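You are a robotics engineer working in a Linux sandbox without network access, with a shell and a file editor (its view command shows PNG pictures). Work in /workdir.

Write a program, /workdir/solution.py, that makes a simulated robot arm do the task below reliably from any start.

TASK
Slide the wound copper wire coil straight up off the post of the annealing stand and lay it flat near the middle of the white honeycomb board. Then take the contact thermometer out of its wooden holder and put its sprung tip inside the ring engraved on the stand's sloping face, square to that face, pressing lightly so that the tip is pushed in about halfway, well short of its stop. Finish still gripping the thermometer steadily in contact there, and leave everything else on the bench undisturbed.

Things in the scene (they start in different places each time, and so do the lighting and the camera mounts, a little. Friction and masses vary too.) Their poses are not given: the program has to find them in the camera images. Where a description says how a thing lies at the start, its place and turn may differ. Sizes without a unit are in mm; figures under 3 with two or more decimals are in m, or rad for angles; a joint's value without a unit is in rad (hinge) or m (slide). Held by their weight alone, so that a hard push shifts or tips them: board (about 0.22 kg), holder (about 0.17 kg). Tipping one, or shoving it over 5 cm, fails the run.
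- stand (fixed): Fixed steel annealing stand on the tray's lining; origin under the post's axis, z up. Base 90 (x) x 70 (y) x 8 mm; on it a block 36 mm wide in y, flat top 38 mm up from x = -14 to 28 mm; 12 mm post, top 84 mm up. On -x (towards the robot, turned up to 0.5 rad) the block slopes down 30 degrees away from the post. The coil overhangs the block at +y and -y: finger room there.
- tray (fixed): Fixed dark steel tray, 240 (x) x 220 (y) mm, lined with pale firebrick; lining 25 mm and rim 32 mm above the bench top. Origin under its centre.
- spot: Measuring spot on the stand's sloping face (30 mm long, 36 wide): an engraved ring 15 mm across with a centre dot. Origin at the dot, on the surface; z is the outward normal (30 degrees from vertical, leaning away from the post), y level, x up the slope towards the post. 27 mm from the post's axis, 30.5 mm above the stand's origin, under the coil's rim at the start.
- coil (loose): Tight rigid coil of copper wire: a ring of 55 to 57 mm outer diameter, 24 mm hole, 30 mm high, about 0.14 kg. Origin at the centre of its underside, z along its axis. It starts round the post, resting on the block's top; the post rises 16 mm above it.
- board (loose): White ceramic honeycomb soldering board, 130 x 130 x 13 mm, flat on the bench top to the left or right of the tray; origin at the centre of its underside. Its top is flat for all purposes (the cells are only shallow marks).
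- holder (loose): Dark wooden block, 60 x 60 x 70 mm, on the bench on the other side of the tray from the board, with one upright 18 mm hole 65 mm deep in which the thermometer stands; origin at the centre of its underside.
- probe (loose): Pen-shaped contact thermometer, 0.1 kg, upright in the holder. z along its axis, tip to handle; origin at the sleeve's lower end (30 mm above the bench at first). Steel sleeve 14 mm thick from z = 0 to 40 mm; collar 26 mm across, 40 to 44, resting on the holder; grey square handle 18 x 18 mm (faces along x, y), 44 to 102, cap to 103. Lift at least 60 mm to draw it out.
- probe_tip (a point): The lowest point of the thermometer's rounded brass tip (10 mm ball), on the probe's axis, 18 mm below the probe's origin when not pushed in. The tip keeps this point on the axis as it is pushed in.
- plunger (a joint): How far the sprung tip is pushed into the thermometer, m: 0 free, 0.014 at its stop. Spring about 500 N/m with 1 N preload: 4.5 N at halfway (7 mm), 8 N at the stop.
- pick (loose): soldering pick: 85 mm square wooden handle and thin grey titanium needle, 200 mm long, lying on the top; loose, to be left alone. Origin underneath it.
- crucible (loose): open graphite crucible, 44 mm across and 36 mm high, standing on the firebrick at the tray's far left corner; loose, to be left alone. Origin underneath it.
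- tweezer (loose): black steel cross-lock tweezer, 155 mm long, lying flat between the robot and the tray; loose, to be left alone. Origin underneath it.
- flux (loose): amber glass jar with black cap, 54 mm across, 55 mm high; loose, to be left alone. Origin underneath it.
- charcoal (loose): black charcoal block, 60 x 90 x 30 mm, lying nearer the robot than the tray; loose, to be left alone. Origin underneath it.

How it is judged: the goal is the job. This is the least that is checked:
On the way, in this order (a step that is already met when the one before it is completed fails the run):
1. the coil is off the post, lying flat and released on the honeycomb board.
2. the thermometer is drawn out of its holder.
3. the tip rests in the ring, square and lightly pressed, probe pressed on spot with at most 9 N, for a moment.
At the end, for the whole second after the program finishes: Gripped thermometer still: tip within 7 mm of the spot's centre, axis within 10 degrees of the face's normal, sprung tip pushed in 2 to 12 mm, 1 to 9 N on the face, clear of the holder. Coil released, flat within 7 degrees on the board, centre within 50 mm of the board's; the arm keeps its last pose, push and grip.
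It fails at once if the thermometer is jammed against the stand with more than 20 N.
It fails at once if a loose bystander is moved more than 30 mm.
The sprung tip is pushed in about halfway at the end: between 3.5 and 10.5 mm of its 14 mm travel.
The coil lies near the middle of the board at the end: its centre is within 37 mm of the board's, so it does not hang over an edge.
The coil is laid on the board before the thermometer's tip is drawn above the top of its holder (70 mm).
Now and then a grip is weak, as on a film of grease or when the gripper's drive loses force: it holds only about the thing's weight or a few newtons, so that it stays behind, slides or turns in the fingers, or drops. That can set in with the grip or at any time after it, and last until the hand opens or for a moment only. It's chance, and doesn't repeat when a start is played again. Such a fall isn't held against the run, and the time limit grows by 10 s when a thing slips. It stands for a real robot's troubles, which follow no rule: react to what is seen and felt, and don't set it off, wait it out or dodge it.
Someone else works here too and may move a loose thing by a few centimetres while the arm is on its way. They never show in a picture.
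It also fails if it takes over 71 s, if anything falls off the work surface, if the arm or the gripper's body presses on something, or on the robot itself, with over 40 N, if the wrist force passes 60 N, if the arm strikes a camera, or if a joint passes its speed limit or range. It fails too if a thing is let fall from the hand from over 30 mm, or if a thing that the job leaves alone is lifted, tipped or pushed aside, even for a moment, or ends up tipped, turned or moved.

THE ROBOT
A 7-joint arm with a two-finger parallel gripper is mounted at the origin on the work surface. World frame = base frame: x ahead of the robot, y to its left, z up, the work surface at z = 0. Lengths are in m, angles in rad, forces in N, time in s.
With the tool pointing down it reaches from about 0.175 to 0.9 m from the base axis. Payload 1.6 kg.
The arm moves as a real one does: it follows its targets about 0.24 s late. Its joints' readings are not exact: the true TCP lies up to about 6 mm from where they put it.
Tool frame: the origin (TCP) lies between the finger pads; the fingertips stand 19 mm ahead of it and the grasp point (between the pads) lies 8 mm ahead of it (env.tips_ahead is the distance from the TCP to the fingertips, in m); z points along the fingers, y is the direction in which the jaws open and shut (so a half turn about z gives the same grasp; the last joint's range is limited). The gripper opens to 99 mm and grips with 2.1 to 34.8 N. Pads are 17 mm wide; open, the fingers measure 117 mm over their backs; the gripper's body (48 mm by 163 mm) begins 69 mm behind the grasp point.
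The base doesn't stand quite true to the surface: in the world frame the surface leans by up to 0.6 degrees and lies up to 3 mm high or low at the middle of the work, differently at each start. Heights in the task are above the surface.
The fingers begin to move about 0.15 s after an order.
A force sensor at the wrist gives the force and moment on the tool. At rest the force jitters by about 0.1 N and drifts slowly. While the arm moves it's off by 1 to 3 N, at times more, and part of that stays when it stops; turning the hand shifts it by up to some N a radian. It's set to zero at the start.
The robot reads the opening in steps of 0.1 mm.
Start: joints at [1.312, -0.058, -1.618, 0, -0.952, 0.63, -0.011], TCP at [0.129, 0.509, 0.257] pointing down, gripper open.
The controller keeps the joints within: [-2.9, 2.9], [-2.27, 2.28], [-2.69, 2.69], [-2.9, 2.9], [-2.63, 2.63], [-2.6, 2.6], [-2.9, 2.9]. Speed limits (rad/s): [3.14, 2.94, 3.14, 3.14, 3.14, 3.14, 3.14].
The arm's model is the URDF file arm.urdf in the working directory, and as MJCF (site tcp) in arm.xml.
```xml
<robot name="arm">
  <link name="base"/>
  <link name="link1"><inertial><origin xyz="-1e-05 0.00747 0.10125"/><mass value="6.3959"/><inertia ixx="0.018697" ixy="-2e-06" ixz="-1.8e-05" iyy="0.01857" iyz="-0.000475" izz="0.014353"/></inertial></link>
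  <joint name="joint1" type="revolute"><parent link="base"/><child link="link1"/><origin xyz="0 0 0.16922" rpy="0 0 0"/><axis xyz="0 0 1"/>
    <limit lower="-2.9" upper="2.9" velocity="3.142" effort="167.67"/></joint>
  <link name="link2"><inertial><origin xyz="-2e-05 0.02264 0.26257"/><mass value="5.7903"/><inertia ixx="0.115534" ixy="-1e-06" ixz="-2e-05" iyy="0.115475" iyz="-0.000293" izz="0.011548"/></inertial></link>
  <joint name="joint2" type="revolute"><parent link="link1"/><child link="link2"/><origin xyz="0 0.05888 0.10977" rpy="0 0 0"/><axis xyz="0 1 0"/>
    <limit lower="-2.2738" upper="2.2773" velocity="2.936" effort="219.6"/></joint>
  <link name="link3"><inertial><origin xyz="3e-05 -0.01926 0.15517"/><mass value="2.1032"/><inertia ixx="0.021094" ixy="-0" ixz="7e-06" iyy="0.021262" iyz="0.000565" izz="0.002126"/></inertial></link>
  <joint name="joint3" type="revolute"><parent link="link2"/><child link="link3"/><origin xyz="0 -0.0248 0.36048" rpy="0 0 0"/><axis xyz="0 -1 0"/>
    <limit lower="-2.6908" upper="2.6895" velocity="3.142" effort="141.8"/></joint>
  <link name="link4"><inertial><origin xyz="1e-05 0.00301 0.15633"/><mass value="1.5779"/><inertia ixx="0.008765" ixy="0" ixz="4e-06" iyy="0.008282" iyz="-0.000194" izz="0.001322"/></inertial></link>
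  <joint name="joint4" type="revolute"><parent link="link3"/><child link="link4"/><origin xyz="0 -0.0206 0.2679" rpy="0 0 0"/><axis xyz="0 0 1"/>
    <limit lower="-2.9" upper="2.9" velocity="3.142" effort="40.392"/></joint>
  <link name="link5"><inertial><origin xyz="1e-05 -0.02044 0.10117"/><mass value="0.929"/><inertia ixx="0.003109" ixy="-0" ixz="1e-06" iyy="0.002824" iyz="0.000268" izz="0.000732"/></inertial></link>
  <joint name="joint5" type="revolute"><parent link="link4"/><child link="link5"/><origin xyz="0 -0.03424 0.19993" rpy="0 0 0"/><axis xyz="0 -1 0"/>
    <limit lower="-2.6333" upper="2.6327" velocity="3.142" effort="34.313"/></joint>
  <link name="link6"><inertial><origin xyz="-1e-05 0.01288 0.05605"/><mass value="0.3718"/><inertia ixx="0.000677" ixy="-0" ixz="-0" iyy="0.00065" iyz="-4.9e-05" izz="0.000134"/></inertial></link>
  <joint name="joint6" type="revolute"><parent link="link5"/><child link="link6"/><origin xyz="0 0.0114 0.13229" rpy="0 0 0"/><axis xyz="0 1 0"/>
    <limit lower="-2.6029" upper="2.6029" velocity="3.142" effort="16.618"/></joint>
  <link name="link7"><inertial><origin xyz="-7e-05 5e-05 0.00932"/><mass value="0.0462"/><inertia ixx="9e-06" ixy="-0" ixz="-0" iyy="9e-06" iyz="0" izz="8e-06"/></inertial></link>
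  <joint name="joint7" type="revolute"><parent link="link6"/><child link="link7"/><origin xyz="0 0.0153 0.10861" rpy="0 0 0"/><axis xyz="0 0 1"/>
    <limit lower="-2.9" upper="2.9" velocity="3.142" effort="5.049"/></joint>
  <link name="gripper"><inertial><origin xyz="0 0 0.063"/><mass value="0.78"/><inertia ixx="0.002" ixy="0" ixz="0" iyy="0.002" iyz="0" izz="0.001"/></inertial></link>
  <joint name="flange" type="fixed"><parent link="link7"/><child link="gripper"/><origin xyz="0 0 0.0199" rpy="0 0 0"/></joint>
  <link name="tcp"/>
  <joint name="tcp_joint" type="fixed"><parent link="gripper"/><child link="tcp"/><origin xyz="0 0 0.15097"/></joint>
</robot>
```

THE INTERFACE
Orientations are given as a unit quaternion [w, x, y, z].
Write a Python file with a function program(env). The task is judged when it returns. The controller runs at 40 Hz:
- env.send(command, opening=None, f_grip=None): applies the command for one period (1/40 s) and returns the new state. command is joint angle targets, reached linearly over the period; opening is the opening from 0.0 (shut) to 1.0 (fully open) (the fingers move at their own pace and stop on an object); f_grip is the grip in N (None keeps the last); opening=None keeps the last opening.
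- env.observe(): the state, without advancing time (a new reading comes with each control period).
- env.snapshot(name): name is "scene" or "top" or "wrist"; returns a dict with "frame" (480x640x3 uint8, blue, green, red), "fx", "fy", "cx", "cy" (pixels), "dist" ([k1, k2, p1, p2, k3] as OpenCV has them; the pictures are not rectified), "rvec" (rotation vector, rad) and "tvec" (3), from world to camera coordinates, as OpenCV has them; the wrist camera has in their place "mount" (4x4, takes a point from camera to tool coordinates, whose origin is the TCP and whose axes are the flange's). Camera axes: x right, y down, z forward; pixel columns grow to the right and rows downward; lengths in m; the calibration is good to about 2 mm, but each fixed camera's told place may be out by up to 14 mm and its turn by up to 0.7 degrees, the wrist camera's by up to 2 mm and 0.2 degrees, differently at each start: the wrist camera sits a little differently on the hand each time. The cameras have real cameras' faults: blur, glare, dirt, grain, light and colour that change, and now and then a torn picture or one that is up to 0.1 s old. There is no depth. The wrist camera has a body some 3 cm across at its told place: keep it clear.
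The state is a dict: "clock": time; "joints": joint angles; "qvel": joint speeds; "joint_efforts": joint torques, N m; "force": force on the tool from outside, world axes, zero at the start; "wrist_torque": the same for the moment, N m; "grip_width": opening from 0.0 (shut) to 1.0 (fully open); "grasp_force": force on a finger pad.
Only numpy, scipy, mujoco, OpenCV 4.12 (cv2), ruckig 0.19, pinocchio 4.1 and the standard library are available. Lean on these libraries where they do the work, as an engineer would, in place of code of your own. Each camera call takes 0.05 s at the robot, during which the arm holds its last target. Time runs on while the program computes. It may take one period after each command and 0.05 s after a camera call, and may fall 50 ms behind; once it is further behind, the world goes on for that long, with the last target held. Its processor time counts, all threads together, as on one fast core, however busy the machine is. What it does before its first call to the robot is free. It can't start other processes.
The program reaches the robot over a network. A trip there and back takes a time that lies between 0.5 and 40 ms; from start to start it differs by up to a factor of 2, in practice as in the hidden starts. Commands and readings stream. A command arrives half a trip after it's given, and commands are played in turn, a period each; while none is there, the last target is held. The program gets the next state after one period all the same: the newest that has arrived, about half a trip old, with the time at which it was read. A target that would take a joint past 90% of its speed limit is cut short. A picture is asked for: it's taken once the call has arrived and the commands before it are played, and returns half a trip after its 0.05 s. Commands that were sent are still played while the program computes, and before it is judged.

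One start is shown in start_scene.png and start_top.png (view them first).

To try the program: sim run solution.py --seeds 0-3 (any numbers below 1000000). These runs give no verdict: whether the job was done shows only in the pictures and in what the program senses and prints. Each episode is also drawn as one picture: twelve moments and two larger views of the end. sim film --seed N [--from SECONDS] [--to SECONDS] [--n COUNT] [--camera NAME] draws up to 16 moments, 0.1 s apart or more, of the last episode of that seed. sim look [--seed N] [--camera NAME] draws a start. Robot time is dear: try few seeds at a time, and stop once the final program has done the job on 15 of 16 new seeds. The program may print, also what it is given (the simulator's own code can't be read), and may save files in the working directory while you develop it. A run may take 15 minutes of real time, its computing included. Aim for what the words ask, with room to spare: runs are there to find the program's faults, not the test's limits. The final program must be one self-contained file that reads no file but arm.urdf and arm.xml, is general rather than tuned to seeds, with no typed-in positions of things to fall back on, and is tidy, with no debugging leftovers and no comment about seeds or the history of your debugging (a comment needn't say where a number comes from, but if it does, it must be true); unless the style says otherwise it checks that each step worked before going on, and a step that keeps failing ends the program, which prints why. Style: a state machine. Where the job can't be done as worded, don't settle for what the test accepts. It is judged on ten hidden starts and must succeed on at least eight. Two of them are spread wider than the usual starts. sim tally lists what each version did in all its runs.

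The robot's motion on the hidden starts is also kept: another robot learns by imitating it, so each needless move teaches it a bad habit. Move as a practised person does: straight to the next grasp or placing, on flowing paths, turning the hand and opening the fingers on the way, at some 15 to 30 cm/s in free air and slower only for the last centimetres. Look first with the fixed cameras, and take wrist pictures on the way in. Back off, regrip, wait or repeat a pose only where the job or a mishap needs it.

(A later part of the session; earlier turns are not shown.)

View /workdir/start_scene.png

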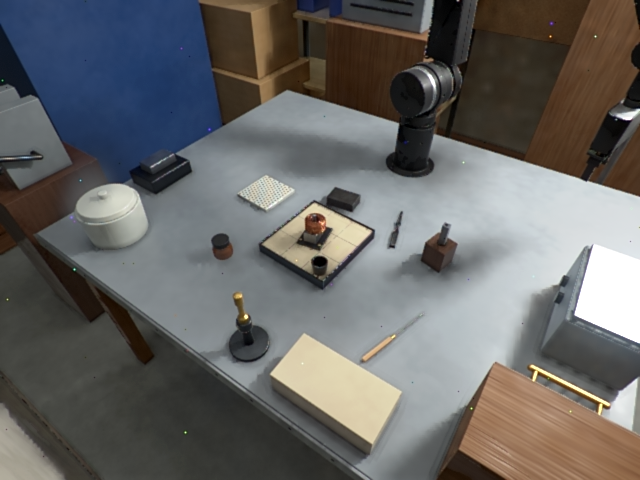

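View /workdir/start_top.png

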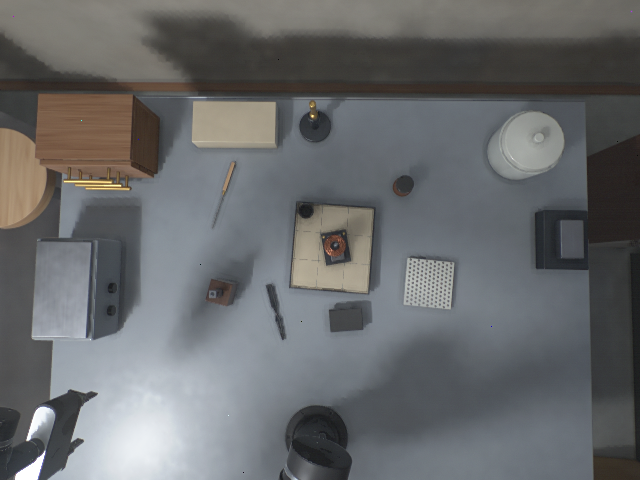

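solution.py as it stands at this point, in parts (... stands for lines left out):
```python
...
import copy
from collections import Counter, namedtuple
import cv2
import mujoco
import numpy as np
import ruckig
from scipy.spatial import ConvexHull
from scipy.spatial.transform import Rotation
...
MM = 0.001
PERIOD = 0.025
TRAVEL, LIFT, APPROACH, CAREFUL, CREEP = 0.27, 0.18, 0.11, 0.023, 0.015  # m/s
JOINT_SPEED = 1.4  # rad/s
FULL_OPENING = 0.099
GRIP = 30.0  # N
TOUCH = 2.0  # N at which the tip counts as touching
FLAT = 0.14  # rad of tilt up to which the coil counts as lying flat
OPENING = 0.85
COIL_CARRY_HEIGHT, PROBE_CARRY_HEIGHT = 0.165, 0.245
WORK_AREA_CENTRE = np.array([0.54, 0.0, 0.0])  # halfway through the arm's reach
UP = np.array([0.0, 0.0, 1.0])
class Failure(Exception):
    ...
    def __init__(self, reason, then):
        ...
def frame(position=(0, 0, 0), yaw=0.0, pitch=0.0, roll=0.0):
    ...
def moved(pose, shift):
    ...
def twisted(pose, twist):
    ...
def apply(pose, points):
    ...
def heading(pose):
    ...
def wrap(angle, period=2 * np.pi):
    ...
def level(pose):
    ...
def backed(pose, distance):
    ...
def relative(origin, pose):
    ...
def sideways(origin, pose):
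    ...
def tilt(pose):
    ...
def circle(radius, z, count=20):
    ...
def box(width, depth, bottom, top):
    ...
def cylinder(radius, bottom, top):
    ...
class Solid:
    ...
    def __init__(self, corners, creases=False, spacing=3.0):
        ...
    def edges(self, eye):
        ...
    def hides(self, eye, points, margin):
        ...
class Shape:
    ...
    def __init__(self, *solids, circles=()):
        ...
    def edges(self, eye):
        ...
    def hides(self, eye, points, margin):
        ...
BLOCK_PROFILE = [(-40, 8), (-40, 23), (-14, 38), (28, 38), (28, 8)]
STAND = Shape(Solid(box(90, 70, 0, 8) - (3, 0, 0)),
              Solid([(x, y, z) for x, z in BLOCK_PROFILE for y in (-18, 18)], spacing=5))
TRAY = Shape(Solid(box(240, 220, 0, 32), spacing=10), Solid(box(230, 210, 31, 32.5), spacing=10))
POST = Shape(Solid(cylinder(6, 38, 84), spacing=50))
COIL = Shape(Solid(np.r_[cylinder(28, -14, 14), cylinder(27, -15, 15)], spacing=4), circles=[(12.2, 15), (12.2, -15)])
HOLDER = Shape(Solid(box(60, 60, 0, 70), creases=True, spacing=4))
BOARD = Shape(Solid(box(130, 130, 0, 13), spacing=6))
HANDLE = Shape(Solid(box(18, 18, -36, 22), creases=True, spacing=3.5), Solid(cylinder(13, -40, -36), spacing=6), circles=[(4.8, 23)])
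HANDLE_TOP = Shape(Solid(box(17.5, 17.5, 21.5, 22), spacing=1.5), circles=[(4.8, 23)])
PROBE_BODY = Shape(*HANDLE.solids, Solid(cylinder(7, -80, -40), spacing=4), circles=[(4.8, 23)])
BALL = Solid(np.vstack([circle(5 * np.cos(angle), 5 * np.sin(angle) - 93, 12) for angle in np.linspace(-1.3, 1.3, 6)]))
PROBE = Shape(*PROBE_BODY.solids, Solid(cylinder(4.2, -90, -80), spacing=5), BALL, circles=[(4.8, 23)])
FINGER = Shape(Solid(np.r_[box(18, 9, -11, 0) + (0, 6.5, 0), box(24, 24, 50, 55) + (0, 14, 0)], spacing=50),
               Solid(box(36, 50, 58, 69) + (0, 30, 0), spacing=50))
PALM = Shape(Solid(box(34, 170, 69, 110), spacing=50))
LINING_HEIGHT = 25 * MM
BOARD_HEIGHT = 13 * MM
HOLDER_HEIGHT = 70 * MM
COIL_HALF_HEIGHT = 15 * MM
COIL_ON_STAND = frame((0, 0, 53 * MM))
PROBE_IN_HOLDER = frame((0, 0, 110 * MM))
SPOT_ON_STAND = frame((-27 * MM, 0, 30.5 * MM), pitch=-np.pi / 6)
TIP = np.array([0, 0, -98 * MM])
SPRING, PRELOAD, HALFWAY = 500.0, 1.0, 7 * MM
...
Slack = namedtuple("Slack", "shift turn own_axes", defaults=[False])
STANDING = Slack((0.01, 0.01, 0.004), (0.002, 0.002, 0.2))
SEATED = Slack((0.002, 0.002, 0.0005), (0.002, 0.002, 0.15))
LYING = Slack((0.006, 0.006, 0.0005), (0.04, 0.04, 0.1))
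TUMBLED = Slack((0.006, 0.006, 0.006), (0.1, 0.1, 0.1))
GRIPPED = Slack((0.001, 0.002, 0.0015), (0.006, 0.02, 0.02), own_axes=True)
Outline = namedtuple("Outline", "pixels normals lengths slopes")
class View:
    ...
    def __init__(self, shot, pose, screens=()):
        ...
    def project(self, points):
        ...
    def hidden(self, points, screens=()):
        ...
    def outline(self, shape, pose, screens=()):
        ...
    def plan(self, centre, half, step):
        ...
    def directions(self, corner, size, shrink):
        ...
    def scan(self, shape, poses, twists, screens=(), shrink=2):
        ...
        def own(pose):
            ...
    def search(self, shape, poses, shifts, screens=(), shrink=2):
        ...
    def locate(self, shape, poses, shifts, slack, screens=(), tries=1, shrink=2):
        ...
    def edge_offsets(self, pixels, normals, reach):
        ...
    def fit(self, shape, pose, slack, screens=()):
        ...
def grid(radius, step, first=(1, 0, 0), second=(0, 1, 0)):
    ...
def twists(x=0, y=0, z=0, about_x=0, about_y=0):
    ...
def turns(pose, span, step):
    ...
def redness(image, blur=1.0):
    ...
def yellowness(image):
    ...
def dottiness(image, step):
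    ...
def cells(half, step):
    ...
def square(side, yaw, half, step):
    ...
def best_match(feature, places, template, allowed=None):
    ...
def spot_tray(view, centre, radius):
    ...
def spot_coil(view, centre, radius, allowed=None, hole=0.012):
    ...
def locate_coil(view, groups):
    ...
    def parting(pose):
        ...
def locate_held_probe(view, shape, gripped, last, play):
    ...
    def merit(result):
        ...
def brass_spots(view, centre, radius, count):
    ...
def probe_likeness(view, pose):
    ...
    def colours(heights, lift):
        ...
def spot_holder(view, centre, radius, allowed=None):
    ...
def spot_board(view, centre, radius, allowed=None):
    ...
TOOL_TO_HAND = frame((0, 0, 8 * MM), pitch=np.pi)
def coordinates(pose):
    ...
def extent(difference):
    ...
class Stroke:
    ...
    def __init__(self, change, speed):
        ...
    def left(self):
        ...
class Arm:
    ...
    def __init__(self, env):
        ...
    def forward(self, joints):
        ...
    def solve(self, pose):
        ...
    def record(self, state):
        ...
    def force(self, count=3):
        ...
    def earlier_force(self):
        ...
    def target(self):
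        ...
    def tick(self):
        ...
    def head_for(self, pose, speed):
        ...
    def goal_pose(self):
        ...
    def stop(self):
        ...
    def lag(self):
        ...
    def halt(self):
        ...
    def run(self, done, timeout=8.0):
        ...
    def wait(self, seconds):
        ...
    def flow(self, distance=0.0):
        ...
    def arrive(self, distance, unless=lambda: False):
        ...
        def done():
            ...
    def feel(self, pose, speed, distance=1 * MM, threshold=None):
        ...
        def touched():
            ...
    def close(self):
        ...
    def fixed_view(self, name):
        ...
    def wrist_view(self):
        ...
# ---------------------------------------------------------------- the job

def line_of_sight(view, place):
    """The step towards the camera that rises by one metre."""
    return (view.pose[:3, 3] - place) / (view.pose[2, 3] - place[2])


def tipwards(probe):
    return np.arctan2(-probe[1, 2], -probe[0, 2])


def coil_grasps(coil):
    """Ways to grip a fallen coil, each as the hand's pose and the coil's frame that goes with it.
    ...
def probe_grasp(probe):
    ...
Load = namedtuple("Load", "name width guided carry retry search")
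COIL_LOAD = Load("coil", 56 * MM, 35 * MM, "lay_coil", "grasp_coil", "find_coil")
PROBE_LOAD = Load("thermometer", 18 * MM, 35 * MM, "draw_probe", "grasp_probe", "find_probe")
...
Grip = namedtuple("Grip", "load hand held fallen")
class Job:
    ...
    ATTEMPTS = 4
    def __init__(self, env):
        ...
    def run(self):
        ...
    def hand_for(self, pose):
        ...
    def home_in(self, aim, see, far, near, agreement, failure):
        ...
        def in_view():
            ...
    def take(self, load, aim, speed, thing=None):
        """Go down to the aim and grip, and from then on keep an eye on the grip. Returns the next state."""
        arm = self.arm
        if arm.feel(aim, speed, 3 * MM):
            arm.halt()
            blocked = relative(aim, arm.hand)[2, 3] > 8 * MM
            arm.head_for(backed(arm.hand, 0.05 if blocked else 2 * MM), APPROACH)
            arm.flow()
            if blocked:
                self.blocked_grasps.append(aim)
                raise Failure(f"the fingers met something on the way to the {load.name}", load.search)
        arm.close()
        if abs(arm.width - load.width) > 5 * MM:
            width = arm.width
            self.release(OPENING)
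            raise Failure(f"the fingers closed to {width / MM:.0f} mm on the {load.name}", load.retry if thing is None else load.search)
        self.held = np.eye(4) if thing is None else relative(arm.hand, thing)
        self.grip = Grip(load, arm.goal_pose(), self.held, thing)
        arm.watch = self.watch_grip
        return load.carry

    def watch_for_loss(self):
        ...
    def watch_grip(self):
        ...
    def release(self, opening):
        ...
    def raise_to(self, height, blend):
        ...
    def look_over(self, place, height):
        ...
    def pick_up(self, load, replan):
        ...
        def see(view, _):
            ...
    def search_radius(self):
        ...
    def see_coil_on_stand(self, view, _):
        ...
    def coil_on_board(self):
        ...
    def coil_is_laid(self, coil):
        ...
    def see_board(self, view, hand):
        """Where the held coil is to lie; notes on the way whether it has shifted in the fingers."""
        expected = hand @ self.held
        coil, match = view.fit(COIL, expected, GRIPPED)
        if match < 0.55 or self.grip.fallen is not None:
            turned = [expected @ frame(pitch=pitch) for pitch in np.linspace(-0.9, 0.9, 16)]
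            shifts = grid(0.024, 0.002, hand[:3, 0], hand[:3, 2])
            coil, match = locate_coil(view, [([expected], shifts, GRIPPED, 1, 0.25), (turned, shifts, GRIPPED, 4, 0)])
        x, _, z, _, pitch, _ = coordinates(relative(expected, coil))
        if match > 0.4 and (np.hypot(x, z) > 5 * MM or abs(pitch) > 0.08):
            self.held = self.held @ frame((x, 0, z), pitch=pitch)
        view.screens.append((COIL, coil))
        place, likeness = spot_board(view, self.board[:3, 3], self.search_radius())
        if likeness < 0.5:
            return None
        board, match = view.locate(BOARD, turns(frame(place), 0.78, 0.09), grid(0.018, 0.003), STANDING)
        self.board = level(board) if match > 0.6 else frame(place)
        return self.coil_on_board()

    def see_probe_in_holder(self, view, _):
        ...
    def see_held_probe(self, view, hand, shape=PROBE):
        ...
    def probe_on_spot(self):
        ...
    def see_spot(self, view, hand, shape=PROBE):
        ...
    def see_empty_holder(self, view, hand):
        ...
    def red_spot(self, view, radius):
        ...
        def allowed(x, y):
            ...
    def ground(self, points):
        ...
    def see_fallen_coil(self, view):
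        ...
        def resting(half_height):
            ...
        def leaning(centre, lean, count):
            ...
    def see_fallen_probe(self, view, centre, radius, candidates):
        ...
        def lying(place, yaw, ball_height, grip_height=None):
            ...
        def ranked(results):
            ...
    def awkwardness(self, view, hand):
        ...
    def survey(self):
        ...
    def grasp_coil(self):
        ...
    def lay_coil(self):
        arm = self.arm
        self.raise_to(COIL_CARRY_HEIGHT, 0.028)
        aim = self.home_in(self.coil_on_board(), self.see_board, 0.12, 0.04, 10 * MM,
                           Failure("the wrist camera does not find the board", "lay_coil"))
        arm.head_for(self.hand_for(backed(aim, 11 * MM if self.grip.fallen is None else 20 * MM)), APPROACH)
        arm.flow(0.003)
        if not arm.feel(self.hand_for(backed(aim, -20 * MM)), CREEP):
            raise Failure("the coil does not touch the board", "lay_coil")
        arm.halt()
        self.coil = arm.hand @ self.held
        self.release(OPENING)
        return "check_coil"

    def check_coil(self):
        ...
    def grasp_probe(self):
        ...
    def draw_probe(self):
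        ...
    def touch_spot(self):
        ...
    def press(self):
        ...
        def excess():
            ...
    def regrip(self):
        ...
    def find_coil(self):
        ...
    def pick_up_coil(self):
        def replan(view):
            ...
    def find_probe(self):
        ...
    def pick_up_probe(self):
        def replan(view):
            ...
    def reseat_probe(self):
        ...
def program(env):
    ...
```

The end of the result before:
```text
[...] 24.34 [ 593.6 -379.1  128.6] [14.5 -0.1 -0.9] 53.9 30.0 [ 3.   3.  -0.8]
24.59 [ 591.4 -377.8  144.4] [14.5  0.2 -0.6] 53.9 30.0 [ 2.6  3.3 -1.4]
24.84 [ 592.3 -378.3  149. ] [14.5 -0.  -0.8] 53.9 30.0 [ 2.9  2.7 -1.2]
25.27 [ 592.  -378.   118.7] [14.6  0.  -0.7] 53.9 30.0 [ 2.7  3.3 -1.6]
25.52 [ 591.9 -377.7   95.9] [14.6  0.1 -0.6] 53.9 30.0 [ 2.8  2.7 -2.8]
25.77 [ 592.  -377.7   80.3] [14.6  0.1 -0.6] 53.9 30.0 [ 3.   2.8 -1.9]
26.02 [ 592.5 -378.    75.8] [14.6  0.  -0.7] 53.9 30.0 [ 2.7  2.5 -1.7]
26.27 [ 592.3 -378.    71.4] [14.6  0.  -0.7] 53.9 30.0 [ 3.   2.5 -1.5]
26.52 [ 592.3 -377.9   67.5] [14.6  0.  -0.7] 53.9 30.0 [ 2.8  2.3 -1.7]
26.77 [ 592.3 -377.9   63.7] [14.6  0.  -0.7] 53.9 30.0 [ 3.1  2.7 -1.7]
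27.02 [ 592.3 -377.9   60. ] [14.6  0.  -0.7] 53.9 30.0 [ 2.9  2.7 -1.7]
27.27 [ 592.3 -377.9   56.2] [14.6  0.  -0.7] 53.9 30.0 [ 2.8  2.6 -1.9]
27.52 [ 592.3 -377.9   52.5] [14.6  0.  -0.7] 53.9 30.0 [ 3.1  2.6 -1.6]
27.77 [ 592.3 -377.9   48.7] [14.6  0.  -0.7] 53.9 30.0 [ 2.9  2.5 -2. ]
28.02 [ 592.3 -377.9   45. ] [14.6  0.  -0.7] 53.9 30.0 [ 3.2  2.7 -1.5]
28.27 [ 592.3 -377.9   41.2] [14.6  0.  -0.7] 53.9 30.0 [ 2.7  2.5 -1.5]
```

```bash
cd /workdir && cat > dev/t11.py <<'E'
import pickle,numpy as np,sys
sys.path.insert(0,'.');sys.path.insert(0,'dev')
import solution as S,show
np.set_printoptions(precision=1,suppress=True,linewidth=200)
L,V,M=pickle.load(open('data/r_dd56.pkl','rb'))
ims=[]
for r in V:
    if r['state']=='lay_coil' and r['t']>12:
        hand=r['screens'][0][1]
        print(r['t'])
        for f in r['fits']:
            if f[0]=='COIL':
                a,b=S.coordinates(S.relative(hand,f[1])),S.coordinates(S.relative(hand,f[2]))
                print('  ',a[:3]*1000,np.degrees(a[3:]),'->',b[:3]*1000,np.degrees(b[3:]),round(f[3],2))
                if r['t']<14.5:ims.append(show.tile(dict(r,fits=[f])))
show.sheet(ims)
E
python dev/t11.py
```

View /workdir/pics/z.png

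```text
14.1917
   [-1.9  5.5 -5.4] [-0.   0.3  0.7] -> [-1.7  6.4 -5.8] [-0.1  0.5  0.6] 0.27
   [-19.9   5.5 -25.4] [-0.   0.3  0.7] -> [-20.1   4.2 -25.4] [-0.   0.2  0.7] 0.45
   [-19.9   5.5  10.6] [ -0.9 -51.2   1.1] -> [-19.2   5.7  10.1] [ -0.9 -51.    1.1] 0.18
   [-13.9   5.5  16.6] [ -0.7 -44.3   0.9] -> [-13.2   6.2  16. ] [ -0.7 -44.2   1. ] 0.2
   [-21.9   5.5   0.6] [ -0.5 -37.5   0.8] -> [-21.4   4.8   0.3] [ -0.5 -37.4   0.8] 0.27
   [-19.9   5.5 -27.4] [ 0.2 17.5  0.7] -> [-20.3   4.4 -27.1] [ 0.1 17.3  0.7] 0.51
14.8083
   [-20.1   5.8 -25.4] [-0.   0.2  0.7] -> [-20.5   4.2 -25.3] [-0.   0.   0.7] 0.46
   [-24.1   5.8 -29.4] [-0.   0.2  0.7] -> [-23.7   5.6 -30.3] [-0.  -0.   0.7] 0.46
   [-36.1   5.8  -9.4] [ -0.7 -44.5   0.9] -> [-36.    5.9  -9.5] [ -0.7 -44.4   0.9] 0.11
   [-34.1   5.8  -5.4] [ -0.9 -51.3   1.1] -> [-33.9   5.7  -5.5] [ -0.9 -51.3   1.1] 0.03
   [-26.1   5.8  -1.4] [ -0.5 -37.6   0.8] -> [-25.6   4.3  -1.8] [ -0.5 -37.5   0.8] 0.18
   [-20.1   5.8 -27.4] [ 0.2 17.4  0.7] -> [-20.4   4.3 -27.1] [ 0.2 17.1  0.7] 0.57
19.075
   [-23.7   5.8 -30.3] [-0.  -0.   0.7] -> [-23.7   5.7 -30.4] [-0.   0.1  0.7] 0.42
   [-23.7   5.8 -30.3] [-0.  -0.   0.7] -> [-23.8   5.7 -30.7] [-0.  -0.3  0.7] 0.41
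   [-35.7   5.8  -8.3] [ -0.7 -44.7   0.9] -> [-35.7   5.8  -8.4] [ -0.7 -44.7   0.9] 0.02
   [-35.7   5.8  -6.3] [ -0.9 -51.6   1.1] -> [-35.7   5.8  -6.3] [ -0.9 -51.6   1.1] 0.0
   [-27.7   5.8 -32.3] [ 0.4 30.9  0.8] -> [-27.7   5.4 -32.4] [ 0.4 30.9  0.8] 0.39
   [-25.7   5.8 -32.3] [ 0.3 24.   0.7] -> [-25.7   5.3 -32.4] [ 0.3 23.9  0.7] 0.39
19.8417
   [-23.7   5.8 -30.3] [-0.  -0.   0.7] -> [-23.8   5.8 -30.2] [-0.  -0.2  0.7] 0.42
   [-23.7   5.8 -30.3] [-0.  -0.   0.7] -> [-23.7   5.7 -30.8] [-0.  -0.2  0.7] 0.4
   [-37.7   5.8 -10.3] [ -0.7 -44.7   0.9] -> [-37.5   7.6 -10.5] [ -0.7 -44.7   1. ] 0.13
   [-47.7   5.8 -22.3] [ -0.9 -51.6   1.1] -> [-48.    6.8 -22.1] [ -0.9 -51.7   1.1] 0.04
   [-27.7   5.8 -32.3] [ 0.4 30.9  0.8] -> [-28.    5.4 -32.5] [ 0.4 30.8  0.8] 0.42
   [-29.7   5.8 -32.3] [ 0.6 44.6  0.9] -> [-29.9   5.2 -32.2] [ 0.6 44.6  0.9] 0.26
24.1083
   [-23.7   5.8 -30.3] [-0.  -0.   0.7] -> [-23.7   5.7 -30.3] [-0.   0.   0.7] 0.44
   [-23.7   5.8 -30.3] [-0.  -0.   0.7] -> [-23.7   5.6 -30.7] [-0.  -0.3  0.7] 0.42
   [-35.7   5.8  -8.3] [ -0.7 -44.7   0.9] -> [-35.3   6.2  -8.7] [ -0.7 -44.6   0.9] 0.11
   [-35.7   5.8  -6.3] [ -0.9 -51.6   1.1] -> [-35.7   5.8  -6.3] [ -0.9 -51.6   1.1] 0.0
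   [-27.7   5.8 -32.3] [ 0.4 30.9  0.8] -> [-27.8   5.5 -32.4] [ 0.3 30.9  0.8] 0.36
   [-25.7   5.8 -32.3] [ 0.3 24.   0.7] -> [-25.7   5.2 -32.2] [ 0.3 24.   0.7] 0.33
24.8667
   [-23.7   5.8 -30.3] [-0.  -0.   0.7] -> [-23.8   5.8 -30.2] [-0.  -0.1  0.7] 0.41
   [-23.7   5.8 -30.3] [-0.  -0.   0.7] -> [-23.8   5.7 -30.7] [-0.  -0.3  0.7] 0.43
   [-37.7   5.8 -10.3] [ -0.7 -44.7   0.9] -> [-38.2   6.5  -9.9] [ -0.7 -44.8   0.9] 0.03
   [-47.7   5.8 -22.3] [ -0.9 -51.6   1.1] -> [-48.1   7.  -22. ] [ -0.9 -51.7   1.1] 0.14
   [-27.7   5.8 -32.3] [ 0.4 30.9  0.8] -> [-28.2   5.4 -32.6] [ 0.3 30.8  0.8] 0.38
   [-29.7   5.8 -32.3] [ 0.5 37.8  0.8] -> [-29.6   5.4 -32.5] [ 0.5 37.8  0.8] 0.4
```

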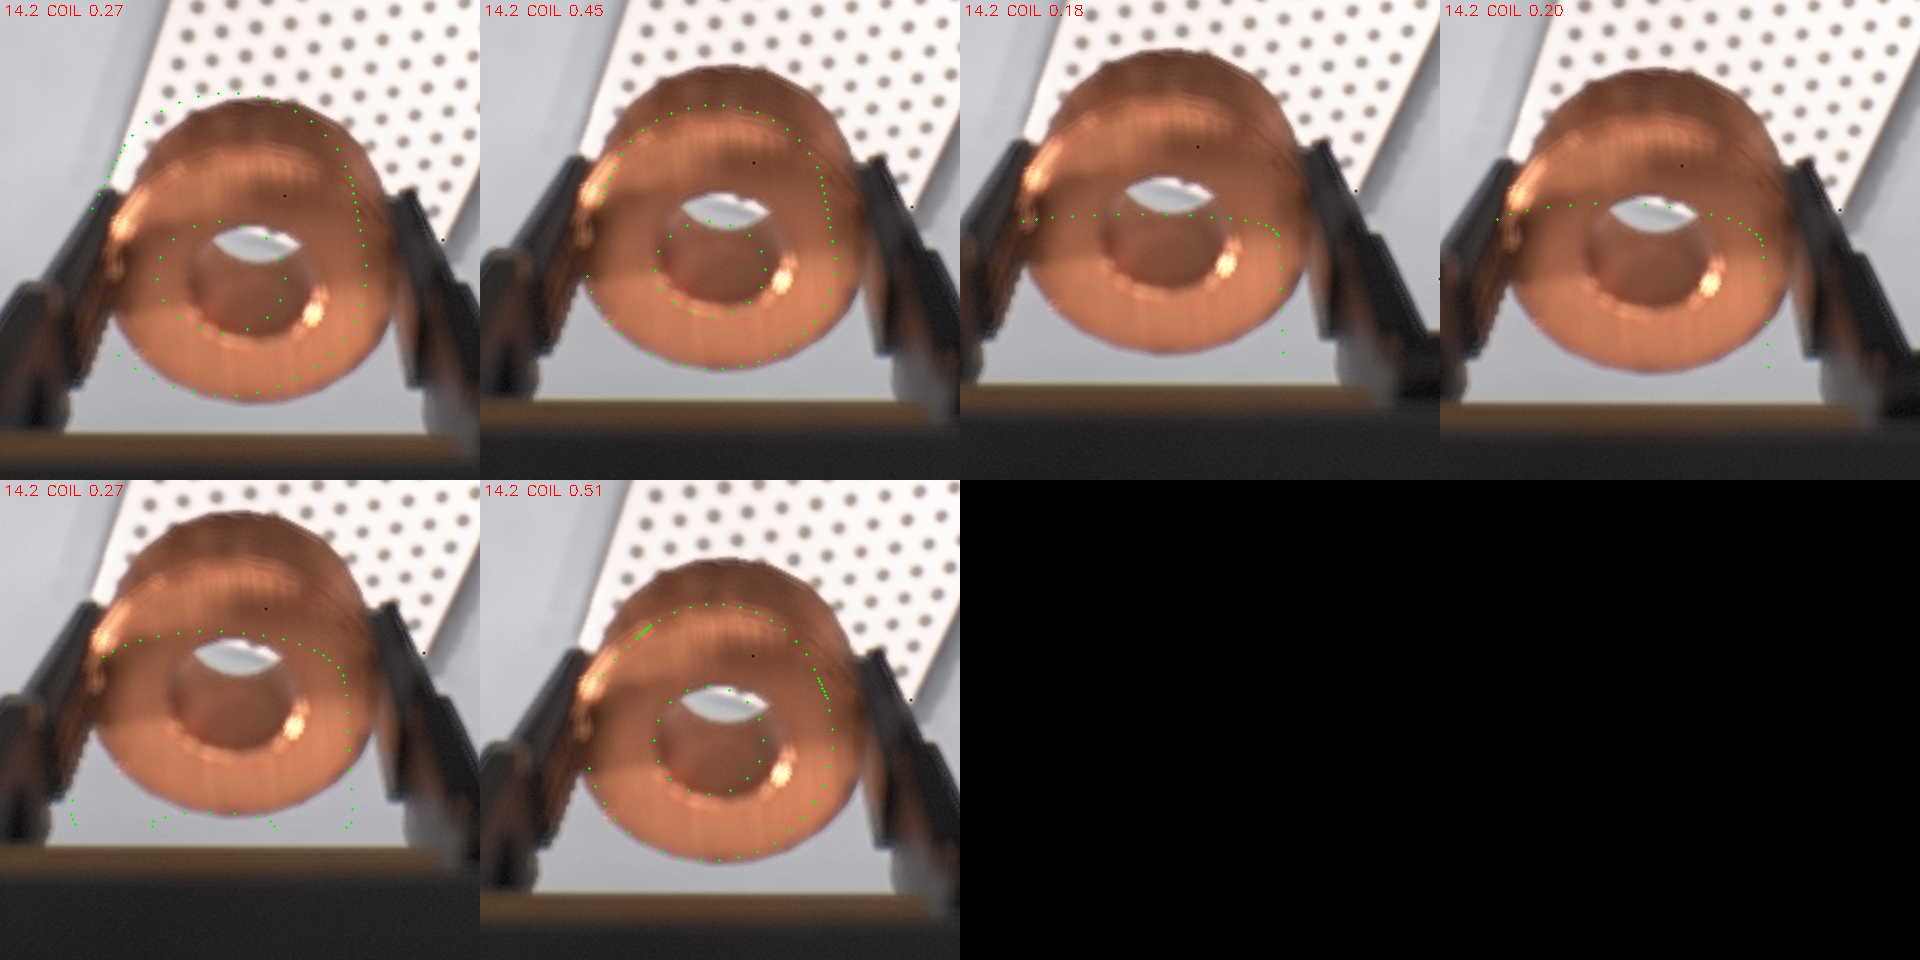

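```bash
cd /workdir && python - <<'E'
s=open('solution.py').read()
def rep(a,b):
    global s
    assert s.count(a)==1,(a,s.count(a))
    s=s.replace(a,b)
rep('''def tipwards(probe):''','''def pinched(hand, thing):
    """The thing's pose in the hand's frame, once the jaws have centred and squared it."""
    pose = relative(hand, thing)
    return frame(pose[:3, 3] * (1, 0, 1), pitch=np.arctan2(pose[0, 2], pose[2, 2]))


def tipwards(probe):''')
rep("else relative(arm.hand, thing)\n","else pinched(arm.hand, thing)\n")
rep('''            turned = [expected @ frame(pitch=pitch) for pitch in np.linspace(-0.9, 0.9, 16)]
            shifts = grid(0.024, 0.002, hand[:3, 0], hand[:3, 2])
            coil, match = locate_coil(view, [([expected], shifts, GRIPPED, 1, 0.25), (turned, shifts, GRIPPED, 4, 0)])
        x, _, z, _, pitch, _ = coordinates(relative(expected, coil))
        if match > 0.4 and (np.hypot(x, z) > 5 * MM or abs(pitch) > 0.08):
            self.held = self.held @ frame((x, 0, z), pitch=pitch)
''','''            gripped = hand @ self.grip.held
            turned = [gripped @ frame(pitch=pitch) for pitch in np.linspace(-0.9, 0.9, 16)]
            shifts = grid(0.02, 0.002, 0.6 * hand[:3, 0], hand[:3, 2])
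            coil, match = locate_coil(view, [([gripped], shifts, GRIPPED, 1, 0.25), (turned, shifts, GRIPPED, 4, 0)])
        change = relative(expected, coil)
        if match > 0.4 and (np.linalg.norm(change[:3, 3]) > 5 * MM or tilt(change) > 0.08):
            self.held = pinched(hand, coil)
''')
rep("backed(aim, -20 * MM)), CREEP","backed(aim, -35 * MM)), CREEP")
open('solution.py','w').write(s)
E
python dev/show.py dacf:14:40 >/dev/null; python - <<'E'
import pickle,numpy as np,sys
sys.path.insert(0,'.')
import solution as S
L,V,M=pickle.load(open('data/r_dacf.pkl','rb'))
print(M)
E
cat dev/mk.py
```

View /workdir/pics/z.png

```text
[('survey', 0.0), ('grasp_coil', 0.0667), ('lay_coil', 5.3667), ('check_coil', 9.475), ('grasp_probe', 9.5583), ('draw_probe', 14.6917), ('touch_spot', 15.4167), ('reseat_probe', 17.25), ('find_probe', 17.425), ('pick_up_probe', 18.6083), ('find_probe', 22.8417), ('pick_up_probe', 24.1), ('find_probe', 27.7083), ('pick_up_probe', 28.9667), ('find_probe', 32.475), ('pick_up_probe', 33.725)]
import sys
# usage: mk.py name state delay mode   (development only: imitates a slip)
n,state,delay,mode=sys.argv[1:5]
open(f'dev/{n}.py','w').write(open('dev/rec.py').read()+f'''
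def hook(e):
    send=e.send;st=dict(t0=None,over=False)
    def s(q,o=None,f=None):
        t=LOG[-1][2]['clock'] if LOG else 0
        m=[b for a,b in MARK if a=={state!r}]
        if m and st['t0'] is None:
            st['t0']=m[0]+np.random.default_rng(int(abs(VIEWS[0]['shot']['tvec'][0])*1e6)).uniform({delay});print('slip at',round(st['t0']-m[0],2))
        if st['t0'] and t>st['t0'] and not st['over']:
            if o>0:st['over']=True
            elif {mode!r}=='drop':
                st.setdefault('w',LOG[-1][2]['grip_width'])
                if t<st['t0']+.3:o=st['w']+.1
            else:f=2.1
        return send(q,o,f)
    e.send=s
def program(env):record(env,hook)
''')
```

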